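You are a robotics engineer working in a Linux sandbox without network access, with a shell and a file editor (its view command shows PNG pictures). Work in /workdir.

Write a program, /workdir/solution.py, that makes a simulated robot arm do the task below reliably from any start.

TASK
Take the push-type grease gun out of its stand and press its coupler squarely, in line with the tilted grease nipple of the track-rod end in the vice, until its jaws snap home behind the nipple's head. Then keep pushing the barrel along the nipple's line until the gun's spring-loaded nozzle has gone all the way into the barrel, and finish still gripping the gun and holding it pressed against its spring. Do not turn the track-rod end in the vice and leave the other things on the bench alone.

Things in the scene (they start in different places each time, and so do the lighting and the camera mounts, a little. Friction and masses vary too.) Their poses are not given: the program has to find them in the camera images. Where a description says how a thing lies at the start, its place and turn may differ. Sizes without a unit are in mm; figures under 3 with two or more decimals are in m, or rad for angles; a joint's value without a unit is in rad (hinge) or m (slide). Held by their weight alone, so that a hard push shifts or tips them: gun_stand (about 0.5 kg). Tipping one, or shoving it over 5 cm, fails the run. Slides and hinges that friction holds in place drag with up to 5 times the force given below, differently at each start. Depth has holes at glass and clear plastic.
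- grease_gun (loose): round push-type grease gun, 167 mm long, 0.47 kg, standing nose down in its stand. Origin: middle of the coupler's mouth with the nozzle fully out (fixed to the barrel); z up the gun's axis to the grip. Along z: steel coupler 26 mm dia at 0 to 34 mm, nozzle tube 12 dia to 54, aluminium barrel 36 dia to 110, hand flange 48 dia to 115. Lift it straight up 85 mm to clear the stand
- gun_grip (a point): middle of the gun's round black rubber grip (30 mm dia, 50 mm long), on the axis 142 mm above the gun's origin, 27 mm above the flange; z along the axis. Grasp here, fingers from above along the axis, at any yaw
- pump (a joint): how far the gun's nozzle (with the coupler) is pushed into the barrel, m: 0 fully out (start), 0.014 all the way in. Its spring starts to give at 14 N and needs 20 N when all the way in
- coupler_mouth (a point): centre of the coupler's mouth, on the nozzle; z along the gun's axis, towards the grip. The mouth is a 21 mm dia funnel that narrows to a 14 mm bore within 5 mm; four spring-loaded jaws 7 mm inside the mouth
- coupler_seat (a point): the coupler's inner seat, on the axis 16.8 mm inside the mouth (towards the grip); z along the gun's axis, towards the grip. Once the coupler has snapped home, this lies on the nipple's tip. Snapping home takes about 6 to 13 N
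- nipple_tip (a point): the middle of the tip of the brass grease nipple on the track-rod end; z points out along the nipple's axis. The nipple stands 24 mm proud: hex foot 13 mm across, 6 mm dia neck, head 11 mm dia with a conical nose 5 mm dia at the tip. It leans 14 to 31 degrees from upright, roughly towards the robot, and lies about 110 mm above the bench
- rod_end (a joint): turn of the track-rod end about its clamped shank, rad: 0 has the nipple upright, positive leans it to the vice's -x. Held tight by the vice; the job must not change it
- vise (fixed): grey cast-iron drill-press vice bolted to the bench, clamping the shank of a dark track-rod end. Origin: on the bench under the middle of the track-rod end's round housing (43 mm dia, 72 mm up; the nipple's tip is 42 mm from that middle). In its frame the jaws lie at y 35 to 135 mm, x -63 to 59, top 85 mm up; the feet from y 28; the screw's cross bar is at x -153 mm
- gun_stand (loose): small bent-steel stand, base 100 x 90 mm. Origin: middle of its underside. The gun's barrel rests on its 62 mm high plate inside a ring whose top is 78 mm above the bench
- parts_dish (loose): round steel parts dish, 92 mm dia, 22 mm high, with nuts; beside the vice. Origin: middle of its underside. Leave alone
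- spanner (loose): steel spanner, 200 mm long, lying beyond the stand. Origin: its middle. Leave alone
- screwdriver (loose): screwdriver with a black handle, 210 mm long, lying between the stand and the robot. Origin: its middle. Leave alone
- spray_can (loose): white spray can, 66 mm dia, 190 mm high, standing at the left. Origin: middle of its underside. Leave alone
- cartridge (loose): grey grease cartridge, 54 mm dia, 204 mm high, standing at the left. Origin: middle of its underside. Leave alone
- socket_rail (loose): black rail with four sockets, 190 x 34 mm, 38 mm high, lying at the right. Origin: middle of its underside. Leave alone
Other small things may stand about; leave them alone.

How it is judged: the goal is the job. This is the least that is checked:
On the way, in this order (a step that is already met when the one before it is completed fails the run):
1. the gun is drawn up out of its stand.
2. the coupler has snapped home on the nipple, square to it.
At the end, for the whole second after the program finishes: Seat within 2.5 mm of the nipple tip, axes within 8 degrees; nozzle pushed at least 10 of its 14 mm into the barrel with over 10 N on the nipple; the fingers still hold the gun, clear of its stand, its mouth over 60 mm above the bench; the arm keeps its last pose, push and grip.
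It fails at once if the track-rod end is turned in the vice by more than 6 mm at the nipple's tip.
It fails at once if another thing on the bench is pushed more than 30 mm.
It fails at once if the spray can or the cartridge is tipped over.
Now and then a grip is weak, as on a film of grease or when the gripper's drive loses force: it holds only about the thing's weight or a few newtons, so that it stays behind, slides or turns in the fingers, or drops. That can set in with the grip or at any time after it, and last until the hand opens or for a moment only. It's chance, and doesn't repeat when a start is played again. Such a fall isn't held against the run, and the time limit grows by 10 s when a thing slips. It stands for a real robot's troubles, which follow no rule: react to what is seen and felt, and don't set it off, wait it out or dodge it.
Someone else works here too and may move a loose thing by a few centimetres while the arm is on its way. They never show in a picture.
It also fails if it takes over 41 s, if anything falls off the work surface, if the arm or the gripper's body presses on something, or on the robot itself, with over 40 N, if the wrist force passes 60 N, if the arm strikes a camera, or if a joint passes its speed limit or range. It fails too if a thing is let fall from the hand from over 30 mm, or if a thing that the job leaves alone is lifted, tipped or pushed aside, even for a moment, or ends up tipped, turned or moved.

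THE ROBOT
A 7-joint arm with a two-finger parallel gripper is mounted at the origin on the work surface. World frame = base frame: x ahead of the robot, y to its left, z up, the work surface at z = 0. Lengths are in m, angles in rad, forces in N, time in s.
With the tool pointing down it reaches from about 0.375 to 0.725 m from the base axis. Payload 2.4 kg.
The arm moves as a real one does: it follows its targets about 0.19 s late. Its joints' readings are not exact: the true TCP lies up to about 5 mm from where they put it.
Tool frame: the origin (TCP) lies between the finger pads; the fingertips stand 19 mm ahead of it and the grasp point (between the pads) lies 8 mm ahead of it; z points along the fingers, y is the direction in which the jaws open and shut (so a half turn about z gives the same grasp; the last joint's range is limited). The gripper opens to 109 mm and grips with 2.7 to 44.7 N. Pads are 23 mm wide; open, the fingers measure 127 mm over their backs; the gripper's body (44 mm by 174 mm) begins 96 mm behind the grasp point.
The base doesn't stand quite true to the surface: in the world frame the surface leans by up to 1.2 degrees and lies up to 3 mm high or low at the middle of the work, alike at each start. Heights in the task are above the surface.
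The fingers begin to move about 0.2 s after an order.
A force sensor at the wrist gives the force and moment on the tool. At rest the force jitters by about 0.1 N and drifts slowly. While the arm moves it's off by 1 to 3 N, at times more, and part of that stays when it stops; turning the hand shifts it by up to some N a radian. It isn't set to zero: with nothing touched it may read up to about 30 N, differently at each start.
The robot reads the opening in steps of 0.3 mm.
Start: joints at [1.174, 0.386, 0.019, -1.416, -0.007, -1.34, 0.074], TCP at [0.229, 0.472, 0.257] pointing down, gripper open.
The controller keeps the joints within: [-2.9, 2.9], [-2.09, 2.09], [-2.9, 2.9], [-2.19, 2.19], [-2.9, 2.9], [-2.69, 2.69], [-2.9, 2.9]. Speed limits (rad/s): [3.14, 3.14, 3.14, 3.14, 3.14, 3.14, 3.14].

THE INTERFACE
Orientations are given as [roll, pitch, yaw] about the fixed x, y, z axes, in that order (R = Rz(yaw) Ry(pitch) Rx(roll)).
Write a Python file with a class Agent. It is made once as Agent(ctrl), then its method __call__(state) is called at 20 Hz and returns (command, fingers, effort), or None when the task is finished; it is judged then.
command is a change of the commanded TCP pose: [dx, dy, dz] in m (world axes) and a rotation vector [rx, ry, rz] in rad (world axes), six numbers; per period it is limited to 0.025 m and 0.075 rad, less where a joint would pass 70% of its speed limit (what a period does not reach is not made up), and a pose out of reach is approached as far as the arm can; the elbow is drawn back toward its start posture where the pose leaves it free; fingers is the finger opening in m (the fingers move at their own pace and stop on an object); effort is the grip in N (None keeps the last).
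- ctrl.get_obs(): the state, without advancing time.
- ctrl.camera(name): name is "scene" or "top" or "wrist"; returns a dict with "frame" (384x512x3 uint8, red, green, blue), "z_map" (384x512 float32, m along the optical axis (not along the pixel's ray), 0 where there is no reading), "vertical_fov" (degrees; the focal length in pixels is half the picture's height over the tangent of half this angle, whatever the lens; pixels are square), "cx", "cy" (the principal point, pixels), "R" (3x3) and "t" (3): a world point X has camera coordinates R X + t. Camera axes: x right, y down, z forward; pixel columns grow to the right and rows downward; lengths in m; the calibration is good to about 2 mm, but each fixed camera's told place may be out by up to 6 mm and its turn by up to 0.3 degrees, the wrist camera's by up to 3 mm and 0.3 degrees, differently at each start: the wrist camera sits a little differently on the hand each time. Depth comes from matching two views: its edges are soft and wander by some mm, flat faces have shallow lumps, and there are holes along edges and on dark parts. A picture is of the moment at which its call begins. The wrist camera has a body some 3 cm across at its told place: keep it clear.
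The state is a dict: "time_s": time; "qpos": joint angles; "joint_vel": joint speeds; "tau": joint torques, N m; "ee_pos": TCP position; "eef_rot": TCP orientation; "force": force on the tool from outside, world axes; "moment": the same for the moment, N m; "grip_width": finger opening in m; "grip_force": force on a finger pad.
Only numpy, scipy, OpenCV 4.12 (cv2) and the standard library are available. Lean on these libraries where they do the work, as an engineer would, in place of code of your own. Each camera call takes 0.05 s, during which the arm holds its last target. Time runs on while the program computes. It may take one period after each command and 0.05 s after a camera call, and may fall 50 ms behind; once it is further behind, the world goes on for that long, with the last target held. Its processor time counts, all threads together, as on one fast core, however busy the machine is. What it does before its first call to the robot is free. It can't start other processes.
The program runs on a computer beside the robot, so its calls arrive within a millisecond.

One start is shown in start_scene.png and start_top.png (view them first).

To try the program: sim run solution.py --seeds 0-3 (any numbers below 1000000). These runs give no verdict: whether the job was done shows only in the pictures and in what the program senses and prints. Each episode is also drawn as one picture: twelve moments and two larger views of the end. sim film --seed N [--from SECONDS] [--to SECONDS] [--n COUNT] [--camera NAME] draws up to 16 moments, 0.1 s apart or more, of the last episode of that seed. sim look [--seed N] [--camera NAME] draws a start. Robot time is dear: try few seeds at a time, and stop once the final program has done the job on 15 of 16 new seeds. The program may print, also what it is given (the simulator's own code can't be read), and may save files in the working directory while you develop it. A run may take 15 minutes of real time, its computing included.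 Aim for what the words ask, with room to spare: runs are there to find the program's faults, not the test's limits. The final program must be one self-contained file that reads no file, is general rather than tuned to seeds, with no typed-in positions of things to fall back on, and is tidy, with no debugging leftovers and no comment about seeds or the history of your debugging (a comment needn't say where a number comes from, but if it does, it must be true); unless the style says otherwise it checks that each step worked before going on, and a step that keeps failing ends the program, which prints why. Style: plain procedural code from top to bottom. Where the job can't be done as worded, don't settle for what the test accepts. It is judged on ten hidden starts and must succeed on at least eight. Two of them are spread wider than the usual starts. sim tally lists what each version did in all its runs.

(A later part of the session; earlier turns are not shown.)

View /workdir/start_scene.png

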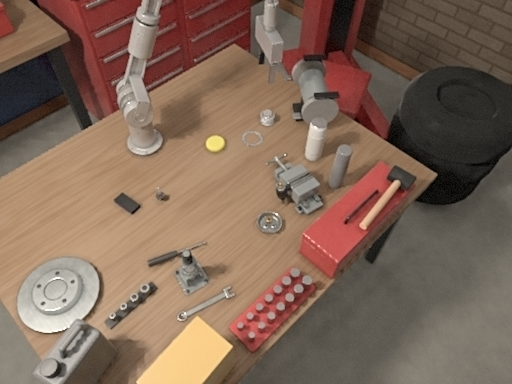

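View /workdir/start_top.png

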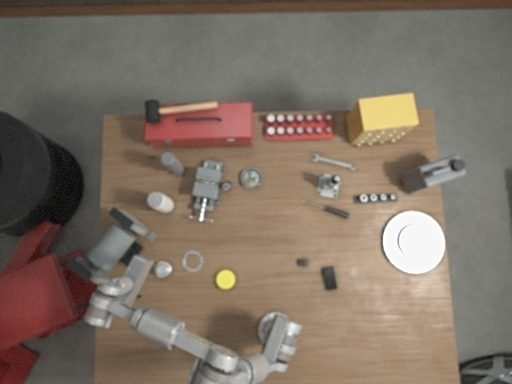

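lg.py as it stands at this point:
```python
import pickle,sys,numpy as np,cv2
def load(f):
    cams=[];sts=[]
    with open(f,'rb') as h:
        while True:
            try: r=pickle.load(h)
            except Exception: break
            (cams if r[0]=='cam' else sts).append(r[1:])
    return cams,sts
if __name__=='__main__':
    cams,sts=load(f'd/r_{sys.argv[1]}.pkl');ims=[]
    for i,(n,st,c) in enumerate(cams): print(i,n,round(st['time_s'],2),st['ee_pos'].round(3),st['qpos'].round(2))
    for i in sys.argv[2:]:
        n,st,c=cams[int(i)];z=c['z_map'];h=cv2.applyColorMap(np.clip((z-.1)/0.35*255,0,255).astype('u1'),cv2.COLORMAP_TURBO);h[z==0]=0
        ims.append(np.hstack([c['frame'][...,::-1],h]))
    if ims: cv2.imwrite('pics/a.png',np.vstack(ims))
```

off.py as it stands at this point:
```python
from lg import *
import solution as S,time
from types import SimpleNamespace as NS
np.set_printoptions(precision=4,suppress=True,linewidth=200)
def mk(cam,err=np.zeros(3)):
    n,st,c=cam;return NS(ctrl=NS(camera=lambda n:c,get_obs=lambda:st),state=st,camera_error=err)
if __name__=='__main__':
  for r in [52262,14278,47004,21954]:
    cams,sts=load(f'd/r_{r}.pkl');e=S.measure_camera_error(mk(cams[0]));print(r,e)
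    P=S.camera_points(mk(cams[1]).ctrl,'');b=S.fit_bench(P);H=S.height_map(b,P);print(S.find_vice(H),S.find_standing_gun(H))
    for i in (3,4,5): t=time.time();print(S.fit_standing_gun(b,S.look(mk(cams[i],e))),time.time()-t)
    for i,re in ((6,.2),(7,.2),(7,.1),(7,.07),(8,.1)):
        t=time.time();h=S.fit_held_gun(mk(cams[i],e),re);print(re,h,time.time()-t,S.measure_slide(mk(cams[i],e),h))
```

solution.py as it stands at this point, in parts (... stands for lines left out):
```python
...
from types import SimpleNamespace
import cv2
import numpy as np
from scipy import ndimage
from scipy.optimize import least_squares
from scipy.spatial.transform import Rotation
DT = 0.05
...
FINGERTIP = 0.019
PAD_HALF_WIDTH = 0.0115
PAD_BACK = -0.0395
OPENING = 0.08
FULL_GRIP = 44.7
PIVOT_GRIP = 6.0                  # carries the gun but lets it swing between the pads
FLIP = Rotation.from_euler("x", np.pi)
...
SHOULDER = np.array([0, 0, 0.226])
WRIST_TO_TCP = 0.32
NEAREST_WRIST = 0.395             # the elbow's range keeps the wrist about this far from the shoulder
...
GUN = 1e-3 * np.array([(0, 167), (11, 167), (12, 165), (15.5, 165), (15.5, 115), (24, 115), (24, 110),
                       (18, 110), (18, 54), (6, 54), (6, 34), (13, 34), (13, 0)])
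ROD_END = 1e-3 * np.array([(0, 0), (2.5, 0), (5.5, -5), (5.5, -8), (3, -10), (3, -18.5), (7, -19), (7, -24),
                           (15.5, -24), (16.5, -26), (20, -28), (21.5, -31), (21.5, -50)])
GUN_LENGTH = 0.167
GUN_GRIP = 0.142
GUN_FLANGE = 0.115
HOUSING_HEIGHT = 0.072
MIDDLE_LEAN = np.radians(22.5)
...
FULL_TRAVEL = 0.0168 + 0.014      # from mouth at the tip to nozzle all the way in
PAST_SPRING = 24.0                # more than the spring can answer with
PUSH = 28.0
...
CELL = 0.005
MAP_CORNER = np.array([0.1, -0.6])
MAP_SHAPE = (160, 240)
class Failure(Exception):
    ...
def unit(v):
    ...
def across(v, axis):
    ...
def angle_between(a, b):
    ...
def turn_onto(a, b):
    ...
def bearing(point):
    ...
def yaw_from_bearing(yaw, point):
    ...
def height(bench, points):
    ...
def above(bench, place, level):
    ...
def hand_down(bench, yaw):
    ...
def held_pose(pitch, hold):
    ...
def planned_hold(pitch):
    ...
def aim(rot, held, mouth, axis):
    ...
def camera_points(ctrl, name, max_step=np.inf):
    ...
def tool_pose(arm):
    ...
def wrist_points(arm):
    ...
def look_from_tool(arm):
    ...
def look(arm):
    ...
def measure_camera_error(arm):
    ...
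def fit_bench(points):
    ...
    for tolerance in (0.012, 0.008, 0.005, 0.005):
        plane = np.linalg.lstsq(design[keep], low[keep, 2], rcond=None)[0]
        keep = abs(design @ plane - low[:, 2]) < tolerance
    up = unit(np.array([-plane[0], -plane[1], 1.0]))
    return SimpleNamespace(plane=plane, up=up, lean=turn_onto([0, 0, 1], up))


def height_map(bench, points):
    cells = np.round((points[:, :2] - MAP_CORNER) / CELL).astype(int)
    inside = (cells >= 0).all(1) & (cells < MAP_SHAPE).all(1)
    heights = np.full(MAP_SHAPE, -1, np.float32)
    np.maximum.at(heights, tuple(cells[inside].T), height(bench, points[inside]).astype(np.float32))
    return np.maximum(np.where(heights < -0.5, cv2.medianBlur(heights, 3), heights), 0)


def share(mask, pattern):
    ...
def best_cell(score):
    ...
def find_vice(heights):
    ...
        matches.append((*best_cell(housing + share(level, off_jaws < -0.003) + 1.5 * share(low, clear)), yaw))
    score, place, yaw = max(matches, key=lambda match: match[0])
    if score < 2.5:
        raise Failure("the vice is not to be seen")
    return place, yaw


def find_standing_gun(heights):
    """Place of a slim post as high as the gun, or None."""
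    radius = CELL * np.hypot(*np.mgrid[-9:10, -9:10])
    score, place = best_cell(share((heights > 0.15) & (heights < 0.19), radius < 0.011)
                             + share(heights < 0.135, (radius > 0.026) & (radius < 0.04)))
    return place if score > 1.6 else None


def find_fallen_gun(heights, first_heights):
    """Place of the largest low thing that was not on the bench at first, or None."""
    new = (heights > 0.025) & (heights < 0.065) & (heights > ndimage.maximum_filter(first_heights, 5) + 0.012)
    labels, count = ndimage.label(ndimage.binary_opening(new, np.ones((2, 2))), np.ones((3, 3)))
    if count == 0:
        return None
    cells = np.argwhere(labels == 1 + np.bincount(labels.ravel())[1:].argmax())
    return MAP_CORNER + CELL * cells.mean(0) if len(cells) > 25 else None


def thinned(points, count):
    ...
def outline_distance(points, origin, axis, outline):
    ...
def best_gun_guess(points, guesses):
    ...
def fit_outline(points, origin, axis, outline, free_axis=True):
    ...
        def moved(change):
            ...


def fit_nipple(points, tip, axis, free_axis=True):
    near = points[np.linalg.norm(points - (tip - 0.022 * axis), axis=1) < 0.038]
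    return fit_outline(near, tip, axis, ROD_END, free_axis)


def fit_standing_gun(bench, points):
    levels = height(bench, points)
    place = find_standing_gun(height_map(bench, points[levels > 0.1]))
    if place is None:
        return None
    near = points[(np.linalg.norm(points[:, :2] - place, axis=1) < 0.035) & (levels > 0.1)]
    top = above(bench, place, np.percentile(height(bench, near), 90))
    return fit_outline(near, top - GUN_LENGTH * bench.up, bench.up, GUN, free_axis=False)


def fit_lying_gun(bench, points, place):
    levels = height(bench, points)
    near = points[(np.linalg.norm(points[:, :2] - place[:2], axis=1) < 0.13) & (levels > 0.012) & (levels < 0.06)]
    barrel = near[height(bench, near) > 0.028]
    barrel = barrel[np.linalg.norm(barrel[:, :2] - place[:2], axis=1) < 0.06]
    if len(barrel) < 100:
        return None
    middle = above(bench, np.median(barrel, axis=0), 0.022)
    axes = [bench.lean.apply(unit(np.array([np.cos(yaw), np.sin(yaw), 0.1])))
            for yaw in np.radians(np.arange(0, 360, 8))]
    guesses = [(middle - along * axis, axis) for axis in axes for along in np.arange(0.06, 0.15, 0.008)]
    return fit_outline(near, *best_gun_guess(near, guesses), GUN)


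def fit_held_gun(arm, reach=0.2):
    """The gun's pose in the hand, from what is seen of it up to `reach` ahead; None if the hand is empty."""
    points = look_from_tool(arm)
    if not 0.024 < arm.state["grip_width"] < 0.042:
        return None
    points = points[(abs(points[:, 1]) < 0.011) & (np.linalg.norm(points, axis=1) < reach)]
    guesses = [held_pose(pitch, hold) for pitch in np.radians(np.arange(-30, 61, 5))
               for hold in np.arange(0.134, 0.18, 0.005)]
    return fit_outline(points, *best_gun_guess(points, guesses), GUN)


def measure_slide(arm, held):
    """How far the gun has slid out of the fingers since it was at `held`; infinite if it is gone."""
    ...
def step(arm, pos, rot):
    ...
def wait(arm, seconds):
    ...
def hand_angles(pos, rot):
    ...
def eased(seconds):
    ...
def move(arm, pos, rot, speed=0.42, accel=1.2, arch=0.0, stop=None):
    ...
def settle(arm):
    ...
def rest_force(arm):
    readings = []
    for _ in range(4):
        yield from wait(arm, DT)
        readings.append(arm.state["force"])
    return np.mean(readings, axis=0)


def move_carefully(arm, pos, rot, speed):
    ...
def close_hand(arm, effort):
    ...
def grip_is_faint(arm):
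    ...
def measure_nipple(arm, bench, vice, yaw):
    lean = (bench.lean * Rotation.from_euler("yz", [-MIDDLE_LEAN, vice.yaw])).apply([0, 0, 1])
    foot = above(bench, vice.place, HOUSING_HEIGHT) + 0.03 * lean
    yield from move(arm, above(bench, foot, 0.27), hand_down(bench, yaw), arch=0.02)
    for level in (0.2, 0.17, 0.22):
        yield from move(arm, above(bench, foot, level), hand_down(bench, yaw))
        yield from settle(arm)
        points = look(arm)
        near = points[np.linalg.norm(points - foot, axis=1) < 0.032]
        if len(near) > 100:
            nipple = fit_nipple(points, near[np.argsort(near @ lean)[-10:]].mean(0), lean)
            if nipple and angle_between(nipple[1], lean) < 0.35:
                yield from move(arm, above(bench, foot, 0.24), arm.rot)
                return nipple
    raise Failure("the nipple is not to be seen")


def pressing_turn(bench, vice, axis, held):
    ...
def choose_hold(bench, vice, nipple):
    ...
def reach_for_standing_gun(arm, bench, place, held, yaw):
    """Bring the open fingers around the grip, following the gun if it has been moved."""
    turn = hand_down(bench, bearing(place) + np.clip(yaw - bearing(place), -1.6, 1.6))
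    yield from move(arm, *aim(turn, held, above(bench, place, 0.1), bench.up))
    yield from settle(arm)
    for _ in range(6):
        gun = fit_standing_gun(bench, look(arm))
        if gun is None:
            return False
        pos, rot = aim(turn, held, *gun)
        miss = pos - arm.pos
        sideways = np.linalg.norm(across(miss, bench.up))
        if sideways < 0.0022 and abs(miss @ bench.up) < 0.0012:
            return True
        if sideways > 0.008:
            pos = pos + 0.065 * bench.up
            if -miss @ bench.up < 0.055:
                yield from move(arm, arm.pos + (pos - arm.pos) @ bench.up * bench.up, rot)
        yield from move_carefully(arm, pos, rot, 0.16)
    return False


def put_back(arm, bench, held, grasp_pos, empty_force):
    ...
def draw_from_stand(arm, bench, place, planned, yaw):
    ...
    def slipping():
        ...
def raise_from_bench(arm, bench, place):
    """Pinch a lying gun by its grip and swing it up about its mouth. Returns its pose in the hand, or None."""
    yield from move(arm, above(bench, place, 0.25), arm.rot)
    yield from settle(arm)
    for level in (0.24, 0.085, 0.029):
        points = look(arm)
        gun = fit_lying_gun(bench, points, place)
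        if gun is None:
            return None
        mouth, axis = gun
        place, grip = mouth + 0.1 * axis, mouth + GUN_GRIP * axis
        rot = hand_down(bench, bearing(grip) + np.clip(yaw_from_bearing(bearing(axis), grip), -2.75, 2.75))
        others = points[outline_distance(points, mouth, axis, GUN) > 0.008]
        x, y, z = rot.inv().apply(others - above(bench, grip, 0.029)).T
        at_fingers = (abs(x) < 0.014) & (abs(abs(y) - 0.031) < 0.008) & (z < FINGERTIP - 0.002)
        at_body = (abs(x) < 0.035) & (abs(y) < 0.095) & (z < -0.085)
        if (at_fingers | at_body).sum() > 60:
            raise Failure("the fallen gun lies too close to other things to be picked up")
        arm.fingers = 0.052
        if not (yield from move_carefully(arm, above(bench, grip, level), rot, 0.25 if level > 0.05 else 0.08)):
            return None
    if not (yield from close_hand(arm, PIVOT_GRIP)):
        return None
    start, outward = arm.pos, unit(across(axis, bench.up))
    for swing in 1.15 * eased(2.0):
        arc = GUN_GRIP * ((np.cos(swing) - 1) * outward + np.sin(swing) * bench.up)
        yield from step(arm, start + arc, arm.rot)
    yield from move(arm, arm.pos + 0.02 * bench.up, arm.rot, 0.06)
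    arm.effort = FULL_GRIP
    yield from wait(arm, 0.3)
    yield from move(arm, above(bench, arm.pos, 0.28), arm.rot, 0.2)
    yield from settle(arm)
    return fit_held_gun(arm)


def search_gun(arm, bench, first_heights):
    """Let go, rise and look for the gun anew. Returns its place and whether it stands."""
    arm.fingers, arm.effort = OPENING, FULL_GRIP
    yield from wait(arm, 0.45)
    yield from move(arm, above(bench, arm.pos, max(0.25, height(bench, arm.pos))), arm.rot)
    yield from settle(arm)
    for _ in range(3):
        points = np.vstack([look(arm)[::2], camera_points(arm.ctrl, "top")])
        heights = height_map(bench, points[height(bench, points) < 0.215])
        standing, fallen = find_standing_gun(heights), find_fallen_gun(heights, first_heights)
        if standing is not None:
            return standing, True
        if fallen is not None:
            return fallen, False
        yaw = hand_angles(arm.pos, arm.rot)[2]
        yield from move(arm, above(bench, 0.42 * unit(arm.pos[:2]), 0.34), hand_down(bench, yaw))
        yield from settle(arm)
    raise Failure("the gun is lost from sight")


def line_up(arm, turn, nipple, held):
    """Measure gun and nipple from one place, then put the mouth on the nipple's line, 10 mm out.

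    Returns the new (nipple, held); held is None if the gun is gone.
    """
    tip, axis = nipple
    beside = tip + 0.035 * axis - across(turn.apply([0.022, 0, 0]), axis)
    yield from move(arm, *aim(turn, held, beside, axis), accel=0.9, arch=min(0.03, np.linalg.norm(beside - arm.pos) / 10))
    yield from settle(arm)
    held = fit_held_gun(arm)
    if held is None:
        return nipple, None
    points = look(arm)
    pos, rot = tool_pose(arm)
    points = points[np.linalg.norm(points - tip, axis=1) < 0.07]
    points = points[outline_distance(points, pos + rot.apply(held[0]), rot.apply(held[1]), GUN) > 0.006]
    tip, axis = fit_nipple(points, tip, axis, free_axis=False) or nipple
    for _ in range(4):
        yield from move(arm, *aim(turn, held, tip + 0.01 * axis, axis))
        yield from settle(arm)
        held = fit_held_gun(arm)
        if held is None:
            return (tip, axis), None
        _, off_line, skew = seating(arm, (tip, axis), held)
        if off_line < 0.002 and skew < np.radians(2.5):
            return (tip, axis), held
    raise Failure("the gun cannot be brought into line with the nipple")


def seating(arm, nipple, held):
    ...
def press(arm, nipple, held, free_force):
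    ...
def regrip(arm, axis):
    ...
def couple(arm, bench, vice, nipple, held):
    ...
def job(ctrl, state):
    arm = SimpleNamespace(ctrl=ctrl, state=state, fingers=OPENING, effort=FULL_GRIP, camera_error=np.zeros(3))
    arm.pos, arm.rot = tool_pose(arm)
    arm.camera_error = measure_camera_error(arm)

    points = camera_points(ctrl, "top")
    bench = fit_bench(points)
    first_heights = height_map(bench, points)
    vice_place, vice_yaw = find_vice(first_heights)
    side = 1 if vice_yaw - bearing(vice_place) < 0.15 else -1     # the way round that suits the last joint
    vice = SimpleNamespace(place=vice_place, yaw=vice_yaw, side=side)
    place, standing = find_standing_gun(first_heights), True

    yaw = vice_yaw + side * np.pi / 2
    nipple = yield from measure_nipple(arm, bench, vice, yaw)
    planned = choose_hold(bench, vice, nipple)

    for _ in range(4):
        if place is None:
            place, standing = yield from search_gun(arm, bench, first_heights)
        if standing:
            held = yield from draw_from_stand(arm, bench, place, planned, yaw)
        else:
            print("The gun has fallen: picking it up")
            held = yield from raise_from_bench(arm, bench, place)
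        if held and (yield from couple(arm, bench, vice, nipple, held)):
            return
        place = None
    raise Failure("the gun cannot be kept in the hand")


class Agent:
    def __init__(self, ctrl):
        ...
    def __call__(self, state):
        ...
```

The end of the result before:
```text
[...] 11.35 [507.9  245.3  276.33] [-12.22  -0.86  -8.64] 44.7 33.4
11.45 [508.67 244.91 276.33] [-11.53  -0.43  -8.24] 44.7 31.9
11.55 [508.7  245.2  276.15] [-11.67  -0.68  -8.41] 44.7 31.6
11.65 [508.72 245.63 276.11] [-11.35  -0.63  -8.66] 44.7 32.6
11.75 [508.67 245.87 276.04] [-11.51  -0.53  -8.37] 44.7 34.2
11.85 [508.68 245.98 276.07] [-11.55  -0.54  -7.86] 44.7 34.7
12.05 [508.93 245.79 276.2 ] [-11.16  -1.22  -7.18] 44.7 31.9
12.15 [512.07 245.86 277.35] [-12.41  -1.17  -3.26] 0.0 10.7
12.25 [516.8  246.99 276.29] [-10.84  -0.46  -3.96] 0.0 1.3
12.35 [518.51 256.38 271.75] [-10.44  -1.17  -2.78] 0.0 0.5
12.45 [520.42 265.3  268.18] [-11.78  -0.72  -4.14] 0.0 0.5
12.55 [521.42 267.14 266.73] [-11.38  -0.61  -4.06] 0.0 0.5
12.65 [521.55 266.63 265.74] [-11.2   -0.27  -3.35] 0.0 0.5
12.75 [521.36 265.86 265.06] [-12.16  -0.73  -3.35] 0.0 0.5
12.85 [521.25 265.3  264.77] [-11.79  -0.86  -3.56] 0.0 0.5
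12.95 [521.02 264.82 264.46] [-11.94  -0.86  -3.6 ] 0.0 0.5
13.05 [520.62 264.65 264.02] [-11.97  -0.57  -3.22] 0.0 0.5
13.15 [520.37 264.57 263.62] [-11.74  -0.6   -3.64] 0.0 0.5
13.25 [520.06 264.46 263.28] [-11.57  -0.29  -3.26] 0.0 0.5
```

```bash
cd /workdir; python3 - <<'E'
s=open('solution.py').read()
old=s[s.index("def find_standing_gun"):s.index("def find_fallen_gun")]
s=s.replace(old,'''def find_standing_gun(heights, near=None):
    """Place of a slim, free-standing post as high as the gun (within 0.1 of `near`, if given), or None."""
    radius = CELL * np.hypot(*np.mgrid[-13:14, -13:14])
    score = (share((heights > 0.15) & (heights < 0.19), radius < 0.011)
             + share(heights < 0.135, (radius > 0.026) & (radius < 0.04))
             - share(heights > 0.1, (radius > 0.04) & (radius < 0.06)))
    if near is not None:
        places = MAP_CORNER + CELL * np.stack(np.indices(MAP_SHAPE), axis=-1)
        score[np.linalg.norm(places - near[:2], axis=-1) > 0.1] = 0
    score, place = best_cell(score)
    return place if score > 1.6 else None


''')
s=s.replace("def fit_standing_gun(bench, points):","def fit_standing_gun(bench, points, place):").replace("points[levels > 0.1]))","points[levels > 0.1]), place)").replace("fit_standing_gun(bench, look(arm))","fit_standing_gun(bench, look(arm), place)")
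s=s.replace("def search_gun(arm, bench, first_heights):","def search_gun(arm, bench, first_heights, stand):").replace("find_standing_gun(heights), find_fallen","find_standing_gun(heights, stand), find_fallen")
s=s.replace("""    place, standing = find_standing_gun(first_heights), True
""","""    stand = find_standing_gun(first_heights)
    if stand is None:
        raise Failure("the gun is not to be seen")
""").replace("""    for _ in range(4):
        if place is None:
            place, standing = yield from search_gun(arm, bench, first_heights)
""","""    for attempt in range(4):
        place, standing = (yield from search_gun(arm, bench, first_heights, stand)) if attempt else (stand, True)
""").replace("            return\n        place = None\n","            return\n")
open('solution.py','w').write(s)
E
cat > off2.py <<'E'
from off import *
import glob
bc=S.best_cell
def spy(sc):
    r=bc(sc);s2=sc.copy();i=np.unravel_index(sc.argmax(),sc.shape);s2[max(0,i[0]-8):i[0]+9,max(0,i[1]-8):i[1]+9]=0;spy.l=(r,bc(s2));return r
S.best_cell=spy
for f in glob.glob('d/r_*.pkl'):
    cams,sts=load(f);P=S.camera_points(mk(cams[1]).ctrl,'');b=S.fit_bench(P);H=S.height_map(b,P);S.find_standing_gun(H);print(f,spy.l)
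E
python3 off2.py; . t.sh;  t 4 "('line_up',0.7,'weak',99,True)" b;  t 5 "('line_up',0.7,'open',0.5,False)" c
```

```text
d/r_50939.pkl ((np.float32(2.0), array([ 0.55 , -0.135])), (np.float32(1.5740385), array([0.415, 0.515])))
d/r_17466.pkl ((np.float32(2.0), array([ 0.45, -0.19])), (np.float32(1.5339744), array([0.42, 0.53])))
d/r_27852.pkl ((np.float32(2.0), array([0.455, 0.265])), (np.float32(1.4689102), array([0.42, 0.52])))
d/r_117943.pkl ((np.float32(2.0), array([ 0.545, -0.2  ])), (np.float32(1.5990386), array([0.42, 0.52])))
d/r_52262.pkl ((np.float32(2.0), array([ 0.58, -0.2 ])), (np.float32(1.4900641), array([0.42, 0.52])))
d/r_21954.pkl ((np.float32(2.0), array([ 0.64 , -0.215])), (np.float32(1.5823718), array([0.425, 0.52 ])))
d/r_2417.pkl ((np.float32(2.0), array([ 0.615, -0.085])), (np.float32(1.5615386), array([0.415, 0.515])))
d/r_73578.pkl ((np.float32(2.0), array([0.575, 0.115])), (np.float32(1.5432693), array([0.415, 0.52 ])))
d/r_3921.pkl ((np.float32(2.0), array([ 0.62, -0.18])), (np.float32(1.4910256), array([0.425, 0.525])))
d/r_47004.pkl ((np.float32(2.0), array([0.53, 0.23])), (np.float32(1.5201923), array([0.42 , 0.515])))
d/r_180164.pkl ((np.float32(2.0), array([0.51, 0.12])), (np.float32(1.4641026), array([0.425, 0.52 ])))
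d/r_14278.pkl ((np.float32(2.0), array([0.545, 0.17 ])), (np.float32(1.500641), array([0.42 , 0.525])))
d/r_51328.pkl ((np.float32(2.0), array([0.595, 0.185])), (np.float32(1.5025642), array([0.425, 0.52 ])))
seed 4: ran (17.22 s, 0.17 s of it while the program computed)
  peaks (forces smoothed over 0.04 s; joint_speed as a share of its limit): {'wrist_N': 5.33, 'joint_speed': 0.34}
  printed:
    log /workdir/d/r_117943.pkl
     0.00 measure_camera_error [ 0.0016 -0.0004  0.0021]
     2.80 fit_nipple (array([0.5764, 0.2426, 0.1168]), array([-0.3537,  0.1408,  0.9247]))
     3.30 choose_hold (array([-0.   , -0.   ,  0.137]), array([ 0.,  0., -1.]))
     5.30 fit_standing_gun (array([ 0.5483, -0.193 ,  0.0095]), array([ 0.0151, -0.0127,  0.9998]))
     6.40 fit_standing_gun (array([ 0.5489, -0.193 ,  0.0094]), array([ 0.0151, -0.0127,  0.9998]))
     7.40 close_hand end True
     7.40 fit_held_gun (array([0.0011, 0.    , 0.136 ]), array([-0.0022,  0.0006, -1.    ]))
     9.10 fit_held_gun (array([ 0.0009, -0.0003,  0.136 ]), array([-0.0013,  0.002 , -1.    ]))
     9.80 FAULT ('line_up', 0.7, 'weak', 99, True)
    11.90 fit_held_gun (array([ 0.0132, -0.0267,  0.1467]), array([-0.0828,  0.1853, -0.9792]))
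    11.90 fit_nipple (array([0.5774, 0.2425, 0.1172]), array([-0.3537,  0.1408,  0.9247]))
    13.30 fit_held_gun None
    13.30 line_up end 
    14.40 search_gun end (array([0.5115, 0.1634]), False)
    The gun has fallen: picking it up
    15.80 fit_lying_gun (array([0.5597, 0.0966, 0.0364]), array([-0.5555,  0.8226, -0.1214]))
    Giving up: the fallen gun lies too close to other things to be picked up
seed 4 drawn, picture: /workdir/pics/film_34_4.png
1 run
seed 5: stopped at 41.00 s: out of time (41.0 s, 0.75 s of it while the program computed)
  peaks (forces smoothed over 0.04 s; joint_speed as a share of its limit): {'wrist_N': 18.08, 'joint_speed': 0.36}
  printed:
    log /workdir/d/r_21954.pkl
     0.00 measure_camera_error [0.003  0.0005 0.0012]
     3.03 fit_nipple (array([0.5937, 0.1319, 0.1172]), array([-0.2375,  0.031 ,  0.9709]))
     3.53 choose_hold (array([-0.   , -0.   ,  0.137]), array([ 0.,  0., -1.]))
     5.33 fit_standing_gun (array([ 0.645 , -0.2133,  0.0083]), array([ 0.0129, -0.011 ,  0.9999]))
     6.53 fit_standing_gun (array([ 0.6453, -0.2131,  0.0083]), array([ 0.0129, -0.011 ,  0.9999]))
     7.13 fit_standing_gun (array([ 0.6455, -0.2131,  0.0083]), array([ 0.0129, -0.011 ,  0.9999]))
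     7.73 fit_standing_gun (array([ 0.6454, -0.2131,  0.0082]), array([ 0.0129, -0.011 ,  0.9999]))
     8.73 close_hand end True
     8.73 fit_held_gun (array([-0.0004, -0.0009,  0.1376]), array([ 0.0017,  0.0058, -1.    ]))
    10.43 fit_held_gun (array([-0.0001, -0.0005,  0.1377]), array([ 0.001 ,  0.0026, -1.    ]))
    11.13 FAULT ('line_up', 0.7, 'open', 0.5, False)
    13.03 fit_held_gun None
    13.03 line_up end 
    14.08 search_gun end (array([0.541 , 0.0055]), False)
    The gun has fallen: picking it up
    15.43 fit_lying_gun (array([0.512 , 0.1014, 0.0281]), array([ 0.3047, -0.9521, -0.0269]))
    19.59 fit_lying_gun (array([0.5188, 0.081 , 0.0376]), array([ 0.2924, -0.9435, -0.1559]))
    21.60 fit_lying_gun (array([ 0.5701, -0.0805,  0.014 ]), array([-0.2987,  0.947 ,  0.1183]))
    28.30 search_gun end (array([0.533 , 0.0009]), False)
    The gun has fallen: picking it up
    29.25 fit_lying_gun (array([0.5065, 0.0765, 0.0378]), array([ 0.3414, -0.9268, -0.1563]))
    30.37 fit_lying_gun (array([ 0.5653, -0.0821,  0.0143]), array([-0.3457,  0.9311,  0.116 ]))
    35.07 fit_lying_gun (array([0.4968, 0.1058, 0.0286]), array([ 0.3358, -0.9416, -0.0262]))
seed 5 drawn, picture: /workdir/pics/film_35_5.png
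1 run
```

```bash
cd /workdir; python3 - <<'E'
s=open('solution.py').read()
old=s[s.index("def fit_lying_gun"):s.index("def fit_held_gun")]
s=s.replace(old,'''def fit_lying_gun(bench, points, place):
    """The pose of a gun that lies near `place` on its flange and its coupler, or None."""
    levels = height(bench, points)
    near = points[(np.linalg.norm(points[:, :2] - place[:2], axis=1) < 0.13) & (levels > 0.012) & (levels < 0.06)]
    ridge = near[height(bench, near) > 0.031, :2]
    middle = place[:2]
    for _ in range(2):
        body = ridge[np.linalg.norm(ridge - middle, axis=1) < 0.055]
        if len(body) < 100:
            return None
        middle = body.mean(0)
    guesses = []
    lengthwise = bearing(np.linalg.eigh(np.cov(body.T))[1][:, 1])
    for yaw in lengthwise + np.radians([-4, 0, 4, 176, 180, 184]):
        heading = np.array([np.cos(yaw), np.sin(yaw)])
        axis = bench.lean.apply(unit(np.append(heading, 0.11)))
        guesses += [(above(bench, middle - along * heading, 0.013), axis) for along in np.arange(0.07, 0.14, 0.004)]
    gun = fit_outline(near, *best_gun_guess(near, guesses), GUN)
    return gun if gun and 0.05 < gun[1] @ bench.up < 0.2 else None


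''').replace("score > 1.6 else","score > 1.7 else")
open('solution.py','w').write(s)
E
cat > off3.py <<'E'
from off import *
for r,pl,t0 in ((117943,[.5115,.1634],15),(21954,[.541,.0055],15)):
    cams,sts=load(f'd/r_{r}.pkl');e=S.measure_camera_error(mk(cams[0]));P=S.camera_points(mk(cams[1]).ctrl,'');b=S.fit_bench(P)
    for i,c in enumerate(cams):
        if c[0]=='wrist' and c[1]['time_s']>13: t=time.time();print(i,round(c[1]['time_s'],2),c[1]['ee_pos'],S.fit_lying_gun(b,S.look(mk(c,e)),np.array(pl)),time.time()-t)
E
python3 off3.py; sim film --seed 5 --from 21 --to 27 --n 12 --camera wrist;  python3 - <<'E'
from lg import *
np.set_printoptions(precision=2,suppress=True,linewidth=200)
cams,sts=load('d/r_21954.pkl')
for s,o in sts[::3]:
    if 21.5<s['time_s']<27.3: print(round(s['time_s'],2),s['ee_pos']*1e3,s['force'],round(s['grip_force'],1),round(s['grip_width']*1e3,1),s['qpos'][6])
E
```

```text
14 13.3 [0.5193 0.2639 0.2639] None 0.07700181007385254
15 14.4 [0.5196 0.2644 0.2644] None 0.07120704650878906
17 15.8 [0.5111 0.1645 0.2449] None 0.061446428298950195
14 13.03 [0.5484 0.1152 0.2835] (array([ 0.5689, -0.0796,  0.0145]), array([-0.2978,  0.9478,  0.114 ])) 0.04649829864501953
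15 14.08 [0.5492 0.1155 0.2832] (array([ 0.5688, -0.0796,  0.0141]), array([-0.2973,  0.9475,  0.1177])) 0.05319976806640625
17 15.43 [0.5412 0.0073 0.2484] (array([ 0.5696, -0.0804,  0.0143]), array([-0.2967,  0.9479,  0.1162])) 0.06708455085754395
18 19.59 [ 0.5551 -0.0356  0.2379] (array([ 0.57  , -0.0808,  0.0143]), array([-0.3009,  0.9467,  0.1148])) 0.06242084503173828
19 21.6 [ 0.5599 -0.0529  0.0812] None 0.05704975128173828
20 28.3 [ 0.5601 -0.0529  0.2476] (array([ 0.5654, -0.0821,  0.0141]), array([-0.3463,  0.9307,  0.1178])) 0.05251812934875488
22 29.25 [0.5332 0.0008 0.249 ] (array([ 0.5647, -0.0826,  0.0145]), array([-0.3417,  0.9327,  0.1156])) 0.06111502647399902
23 30.37 [ 0.555  -0.0545  0.2377] (array([ 0.5652, -0.0822,  0.0143]), array([-0.3453,  0.9313,  0.1159])) 0.06504178047180176
24 35.07 [0.516  0.0497 0.084 ] (array([ 0.5648, -0.0818,  0.0148]), array([-0.3436,  0.9325,  0.1111])) 0.05957651138305664
picture: /workdir/pics/part_0_5.png
21.8 [560.15 -52.96  82.08] [  3.28 -11.96  -2.06] 0.0 52.0 1.1732351806657477
21.95 [560.2  -52.83  82.34] [  3.13 -12.53  -2.5 ] 0.0 52.0 1.1727716257048784
22.1 [560.01 -52.08  82.09] [  3.4  -12.23  -2.36] 0.0 52.0 1.1577051869834742
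22.25 [559.48 -50.38  81.27] [  3.09 -11.93  -1.52] 0.0 52.0 1.1225531816915744
22.4 [558.75 -47.86  80.07] [  2.64 -11.61  -1.55] 0.0 52.0 1.0672473271979213
22.55 [557.77 -44.57  78.44] [  2.78 -13.65  -2.42] 0.0 52.0 0.99291955036725
22.7 [556.51 -40.58  76.42] [  2.87 -11.22  -1.88] 0.0 52.0 0.9012737643601542
22.85 [555.13 -35.91  74.1 ] [  2.29 -12.17  -2.35] 0.0 52.0 0.7943233803557156
23.0 [553.55 -30.72  71.55] [  3.   -11.82  -3.15] 0.0 52.0 0.6739448656602125
23.15 [551.83 -25.1   68.75] [  1.86 -11.55  -2.8 ] 0.0 52.0 0.5420726936875478
23.3 [550.02 -19.07  65.76] [  0.56 -11.66  -3.27] 0.0 52.0 0.40061774633105907
23.45 [549.26 -14.72  63.42] [  4.21 -13.54   0.64] 1.7 52.0 0.25203807340743795
23.6 [549.78 -14.49  63.16] [  1.94 -15.4   15.46] 9.1 52.0 0.09870506522700356
23.75 [550.17 -13.8   64.24] [  3.16 -13.34   9.89] 6.5 52.0 -0.048469608052872065
23.9 [547.04 -15.43  64.78] [  2.37 -11.    -1.97] 0.1 52.0 -0.10661848919100637
24.05 [548.39 -17.47  65.88] [  2.54 -12.09  -1.97] 0.0 52.0 -0.08414616797155922
24.2 [549.15 -20.26  66.94] [  1.78 -11.72  -2.72] 0.0 52.0 -0.012371717493560561
24.35 [550.08 -23.47  68.45] [  2.31 -11.56  -2.41] 0.0 52.0 0.09332100660256477
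24.5 [551.23 -27.31  70.36] [  2.68 -12.01  -3.16] 0.0 52.0 0.22317364469151246
24.65 [552.49 -31.49  72.43] [  3.76 -11.4   -2.98] 0.0 52.0 0.368666269186203
24.8 [553.88 -35.83  74.66] [  2.91 -11.82  -3.08] 0.0 52.0 0.5216873617935799
24.95 [555.19 -40.22  76.84] [  3.67 -11.29  -1.42] 0.0 52.0 0.6775647245165839
25.1 [556.4  -44.29  78.83] [  3.6  -12.56  -1.83] 0.0 52.0 0.8200051961301145
25.25 [557.52 -47.73  80.61] [  2.72 -12.41  -2.47] 0.0 52.0 0.9449137008890497
25.4 [558.51 -50.47  82.  ] [  2.27 -11.99  -1.96] 0.0 52.0 1.0439677851922253
25.55 [559.32 -52.25  82.87] [  2.69 -12.06  -2.57] 0.0 52.0 1.108482444768281
25.7 [559.82 -52.48  83.14] [  2.9  -11.75  -2.09] 0.0 52.0 1.1359847543217712
25.85 [560.15 -52.52  82.69] [  2.75 -12.16  -2.36] 0.0 52.0 1.1462177907264337
26.0 [560.55 -52.57  82.08] [  2.58 -12.04  -2.55] 0.0 52.0 1.1520195038065844
26.15 [561.31 -52.85  81.49] [  2.37 -12.11  -2.3 ] 0.0 52.0 1.1568790852349697
26.3 [560.9  -53.02  81.82] [  2.75 -12.07  -2.58] 0.0 52.0 1.1611799501121902
26.45 [560.61 -52.96  82.27] [  3.11 -12.27  -2.83] 0.0 52.0 1.1653557541261075
26.6 [560.38 -52.92  82.48] [  2.96 -12.08  -2.43] 0.0 52.0 1.169327503746843
26.75 [560.32 -52.91  82.56] [  2.82 -12.01  -2.21] 0.0 67.8 1.172984607132524
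26.9 [560.31 -52.93  82.62] [  2.92 -11.86  -2.46] 0.0 79.3 1.1765327509223553
27.05 [559.36 -52.81  84.47] [  3.9  -12.77  -3.49] 0.0 80.1 1.180249711174821
27.2 [558.15 -52.79  99.09] [  2.2  -11.74  -1.9 ] 0.0 80.1 1.1855580891594821
```

```bash
cd /workdir; python3 lg.py 117943 17 >/dev/null; cp pics/a.png pics/b.png; python3 lg.py 21954 18 19 > /dev/null; python3 -c "
import cv2,numpy as np
cv2.imwrite('pics/a.png',np.vstack([cv2.imread('pics/b.png'),cv2.imread('pics/a.png')]))"
```

View /workdir/pics/a.png

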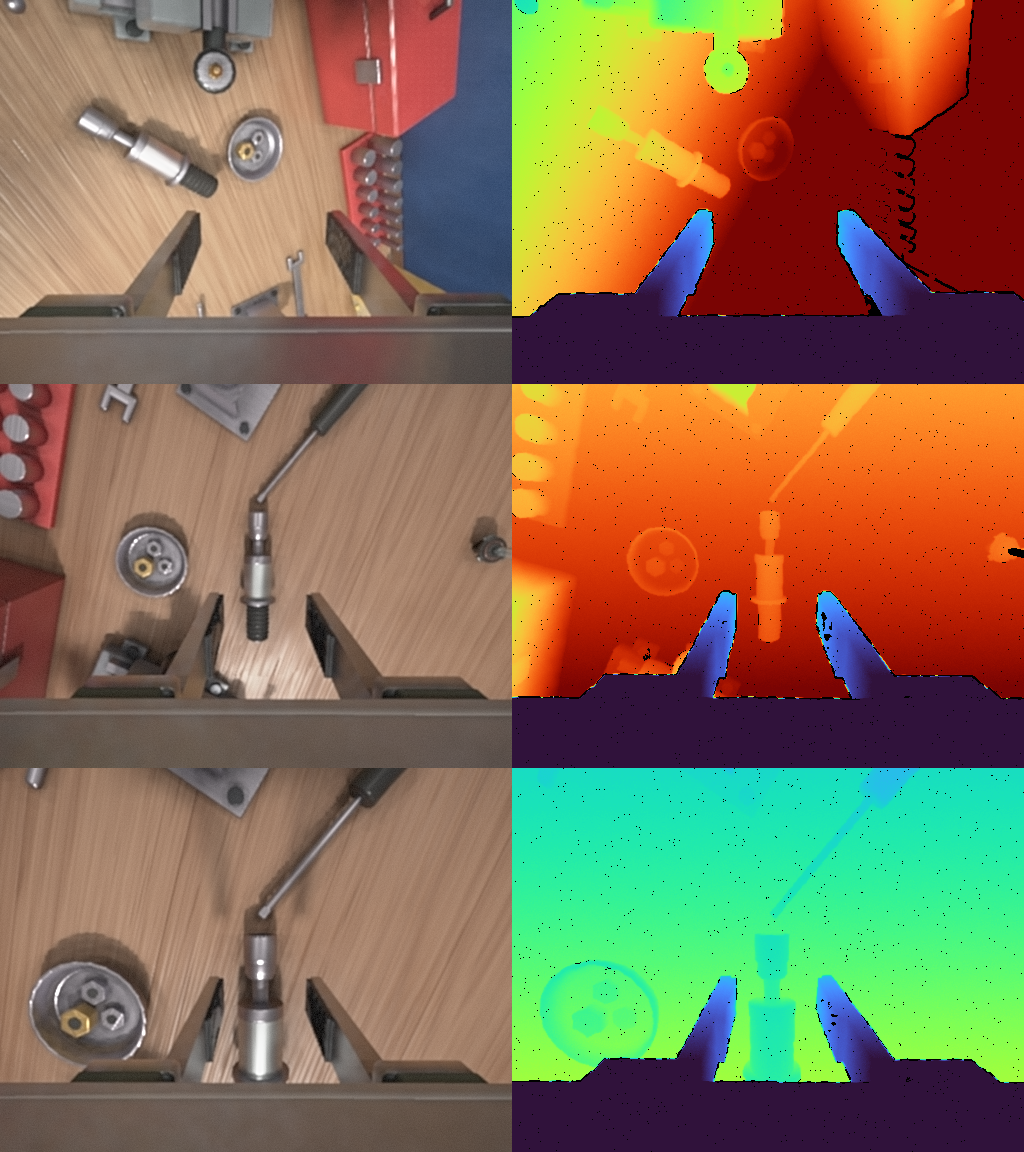

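```bash
cd /workdir; cat > off4.py <<'E'
from off import *
cams,sts=load(f'd/r_117943.pkl');e=S.measure_camera_error(mk(cams[0]));P=S.camera_points(mk(cams[1]).ctrl,'');b=S.fit_bench(P)
fo=S.fit_outline
def spy(p,o,a,*k):
    r=fo(p,o,a,*k);print(len(p),o,a,r,(S.outline_distance(p,o,a,S.GUN)<.008).sum());return r
S.fit_outline=spy
P=S.look(mk(cams[17],e));S.fit_lying_gun(b,P,np.array([.5115,.1634]))
H=S.height_map(b,P)[60:115,125:185];cv2.imwrite('pics/a.png',cv2.resize(cv2.applyColorMap(np.clip(H/.08*255,0,255).astype('u1'),cv2.COLORMAP_TURBO),None,fx=10,fy=10,interpolation=0))
h=S.height(b,P);print(np.median(h[(np.linalg.norm(P[:,:2]-[.5115,.1634],axis=1)<.12)&(h<.012)]))
E
python3 off4.py
```

View /workdir/pics/a.png

```text
12891 [0.4322 0.271  0.0105] [ 0.6089 -0.7881  0.0902] None 3689
0.011144967545115757
```

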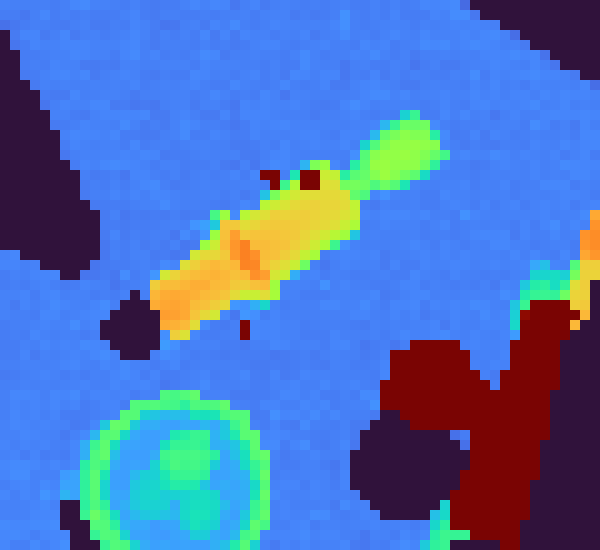

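```bash
cd /workdir; python3 - <<'E'
s=open('solution.py').read()
s=s.replace('''def height_map(bench, points):''','''def relevel(bench, points):
    """Shift the bench's plane to the height at which these points show it."""
    levels = height(bench, points)
    bench.plane[2] += np.median(levels[abs(levels) < 0.025])


def height_map(bench, points):''')
s=s.replace('''        points = look(arm)
        near = points[np.linalg.norm(points - foot, axis=1) < 0.032]
''','''        points = look(arm)
        relevel(bench, points)
        near = points[np.linalg.norm(points - above(bench, foot, 0.1), axis=1) < 0.032]
''')
s=s.replace('''        points = np.vstack([look(arm)[::2], camera_points(arm.ctrl, "top")])
        heights = height_map(bench, points[height(bench, points) < 0.215])
''','''        heights = height_map(bench, look(arm)[::2])
        points = camera_points(arm.ctrl, "top")
        heights = np.maximum(heights, height_map(fit_bench(points), points[height(bench, points) < 0.12]))
''')
s=s.replace("    yield from move(arm, above(bench, place, 0.25), arm.rot)\n","    yield from move(arm, above(bench, place, 0.25), hand_down(bench, hand_angles(arm.pos, arm.rot)[2]))\n")
open('solution.py','w').write(s)
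E
. t.sh;  t 4 "('line_up',0.7,'weak',99,True)" b;  t 5 "('line_up',0.7,'open',0.5,False)" c
```

```text
seed 4: ran (38.98 s, 0.33 s of it while the program computed)
  peaks (forces smoothed over 0.04 s; joint_speed as a share of its limit): {'wrist_N': 23.22, 'joint_speed': 0.39}
  printed:
    log /workdir/d/r_117943.pkl
     0.00 measure_camera_error [ 0.0016 -0.0004  0.0021]
     2.80 fit_nipple (array([0.5764, 0.2426, 0.1168]), array([-0.3537,  0.1408,  0.9247]))
     3.35 choose_hold (array([-0.   , -0.   ,  0.137]), array([ 0.,  0., -1.]))
     5.35 fit_standing_gun (array([ 0.5483, -0.1928,  0.0095]), array([ 0.0151, -0.0127,  0.9998]))
     6.60 fit_standing_gun (array([ 0.5489, -0.1931,  0.0094]), array([ 0.0151, -0.0127,  0.9998]))
     7.60 close_hand end True
     7.60 fit_held_gun (array([0.0009, 0.0001, 0.136 ]), array([-0.0027, -0.0008, -1.    ]))
     9.30 fit_held_gun (array([0.001 , 0.0001, 0.1361]), array([-0.003 , -0.0005, -1.    ]))
    10.00 FAULT ('line_up', 0.7, 'weak', 99, True)
    12.10 fit_held_gun None
    12.10 line_up end 
    13.75 search_gun end (array([0.4287, 0.1637]), False)
    The gun has fallen: picking it up
    15.05 fit_lying_gun (array([0.4172, 0.2672, 0.0198]), array([ 0.1439, -0.9852,  0.0934]))
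    19.12 fit_lying_gun (array([0.4178, 0.2671, 0.0203]), array([ 0.1452, -0.9854,  0.0884]))
    21.10 fit_lying_gun (array([0.4178, 0.2674, 0.0203]), array([ 0.1452, -0.9857,  0.0852]))
    23.12 close_hand end True
    27.02 fit_held_gun (array([-0.0067, -0.0009,  0.1497]), array([ 0.0392,  0.0071, -0.9992]))
    31.07 fit_held_gun (array([-0.0067, -0.0003,  0.1496]), array([ 0.0389,  0.0016, -0.9992]))
    31.07 fit_nipple (array([0.577 , 0.2426, 0.117 ]), array([-0.3537,  0.1408,  0.9247]))
    32.52 fit_held_gun (array([-0.0066, -0.0008,  0.1497]), array([ 0.0383,  0.0051, -0.9993]))
    32.52 line_up end 
    37.62 press end True
    37.62 fit_held_gun (array([-0.0102, -0.0021,  0.1492]), array([ 0.0643,  0.0136, -0.9978]))
    Pressed home: 31.6 mm past the tip, 1.1 degrees off line, 27 N
seed 4 drawn, picture: /workdir/pics/film_36_4.png
1 run
seed 5: ran (34.79 s, 0.24 s of it while the program computed)
  peaks (forces smoothed over 0.04 s; joint_speed as a share of its limit): {'wrist_N': 27.23, 'joint_speed': 0.32}
  printed:
    log /workdir/d/r_21954.pkl
     0.00 measure_camera_error [0.003  0.0005 0.0012]
     3.03 fit_nipple (array([0.5937, 0.1319, 0.1172]), array([-0.2375,  0.031 ,  0.9709]))
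     3.58 choose_hold (array([-0.   , -0.   ,  0.137]), array([ 0.,  0., -1.]))
     5.38 fit_standing_gun (array([ 0.6448, -0.2132,  0.0083]), array([ 0.0129, -0.011 ,  0.9999]))
     6.63 fit_standing_gun (array([ 0.6455, -0.2131,  0.0083]), array([ 0.0129, -0.011 ,  0.9999]))
     7.23 fit_standing_gun (array([ 0.6454, -0.213 ,  0.0082]), array([ 0.0129, -0.011 ,  0.9999]))
     8.23 close_hand end True
     8.23 fit_held_gun (array([-0.0007,  0.0006,  0.1353]), array([-0.0006, -0.0053, -1.    ]))
     9.93 fit_held_gun (array([-0.001 , -0.0002,  0.1353]), array([ 0.0024,  0.0016, -1.    ]))
    10.63 FAULT ('line_up', 0.7, 'open', 0.5, False)
    12.53 fit_held_gun None
    12.53 line_up end 
    13.58 search_gun end (array([0.5364, 0.0232]), False)
    The gun has fallen: picking it up
    14.83 fit_lying_gun (array([ 0.5705, -0.0811,  0.0142]), array([-0.2973,  0.9476,  0.1172]))
    15.92 fit_lying_gun (array([ 0.5703, -0.0814,  0.0146]), array([-0.2945,  0.949 ,  0.1126]))
    17.22 fit_lying_gun (array([ 0.5709, -0.0807,  0.0148]), array([-0.2953,  0.9489,  0.1111]))
    19.29 close_hand end True
    23.24 fit_held_gun (array([-0.0178, -0.0005,  0.1424]), array([ 0.0876,  0.0026, -0.9962]))
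    25.39 fit_held_gun (array([-0.0175,  0.0003,  0.1424]), array([ 0.0852, -0.0026, -0.9964]))
    25.39 fit_nipple (array([0.5944, 0.1311, 0.1174]), array([-0.2375,  0.031 ,  0.9709]))
    26.84 fit_held_gun (array([-0.0176,  0.0007,  0.1423]), array([ 0.0864, -0.0062, -0.9962]))
    26.84 line_up end 
    33.44 press end True
    33.44 fit_held_gun (array([-0.0166, -0.0005,  0.1421]), array([ 0.0789,  0.0048, -0.9969]))
    Pressed home: 31.3 mm past the tip, 0.1 degrees off line, 29 N
seed 5 drawn, picture: /workdir/pics/film_37_5.png
1 run
```

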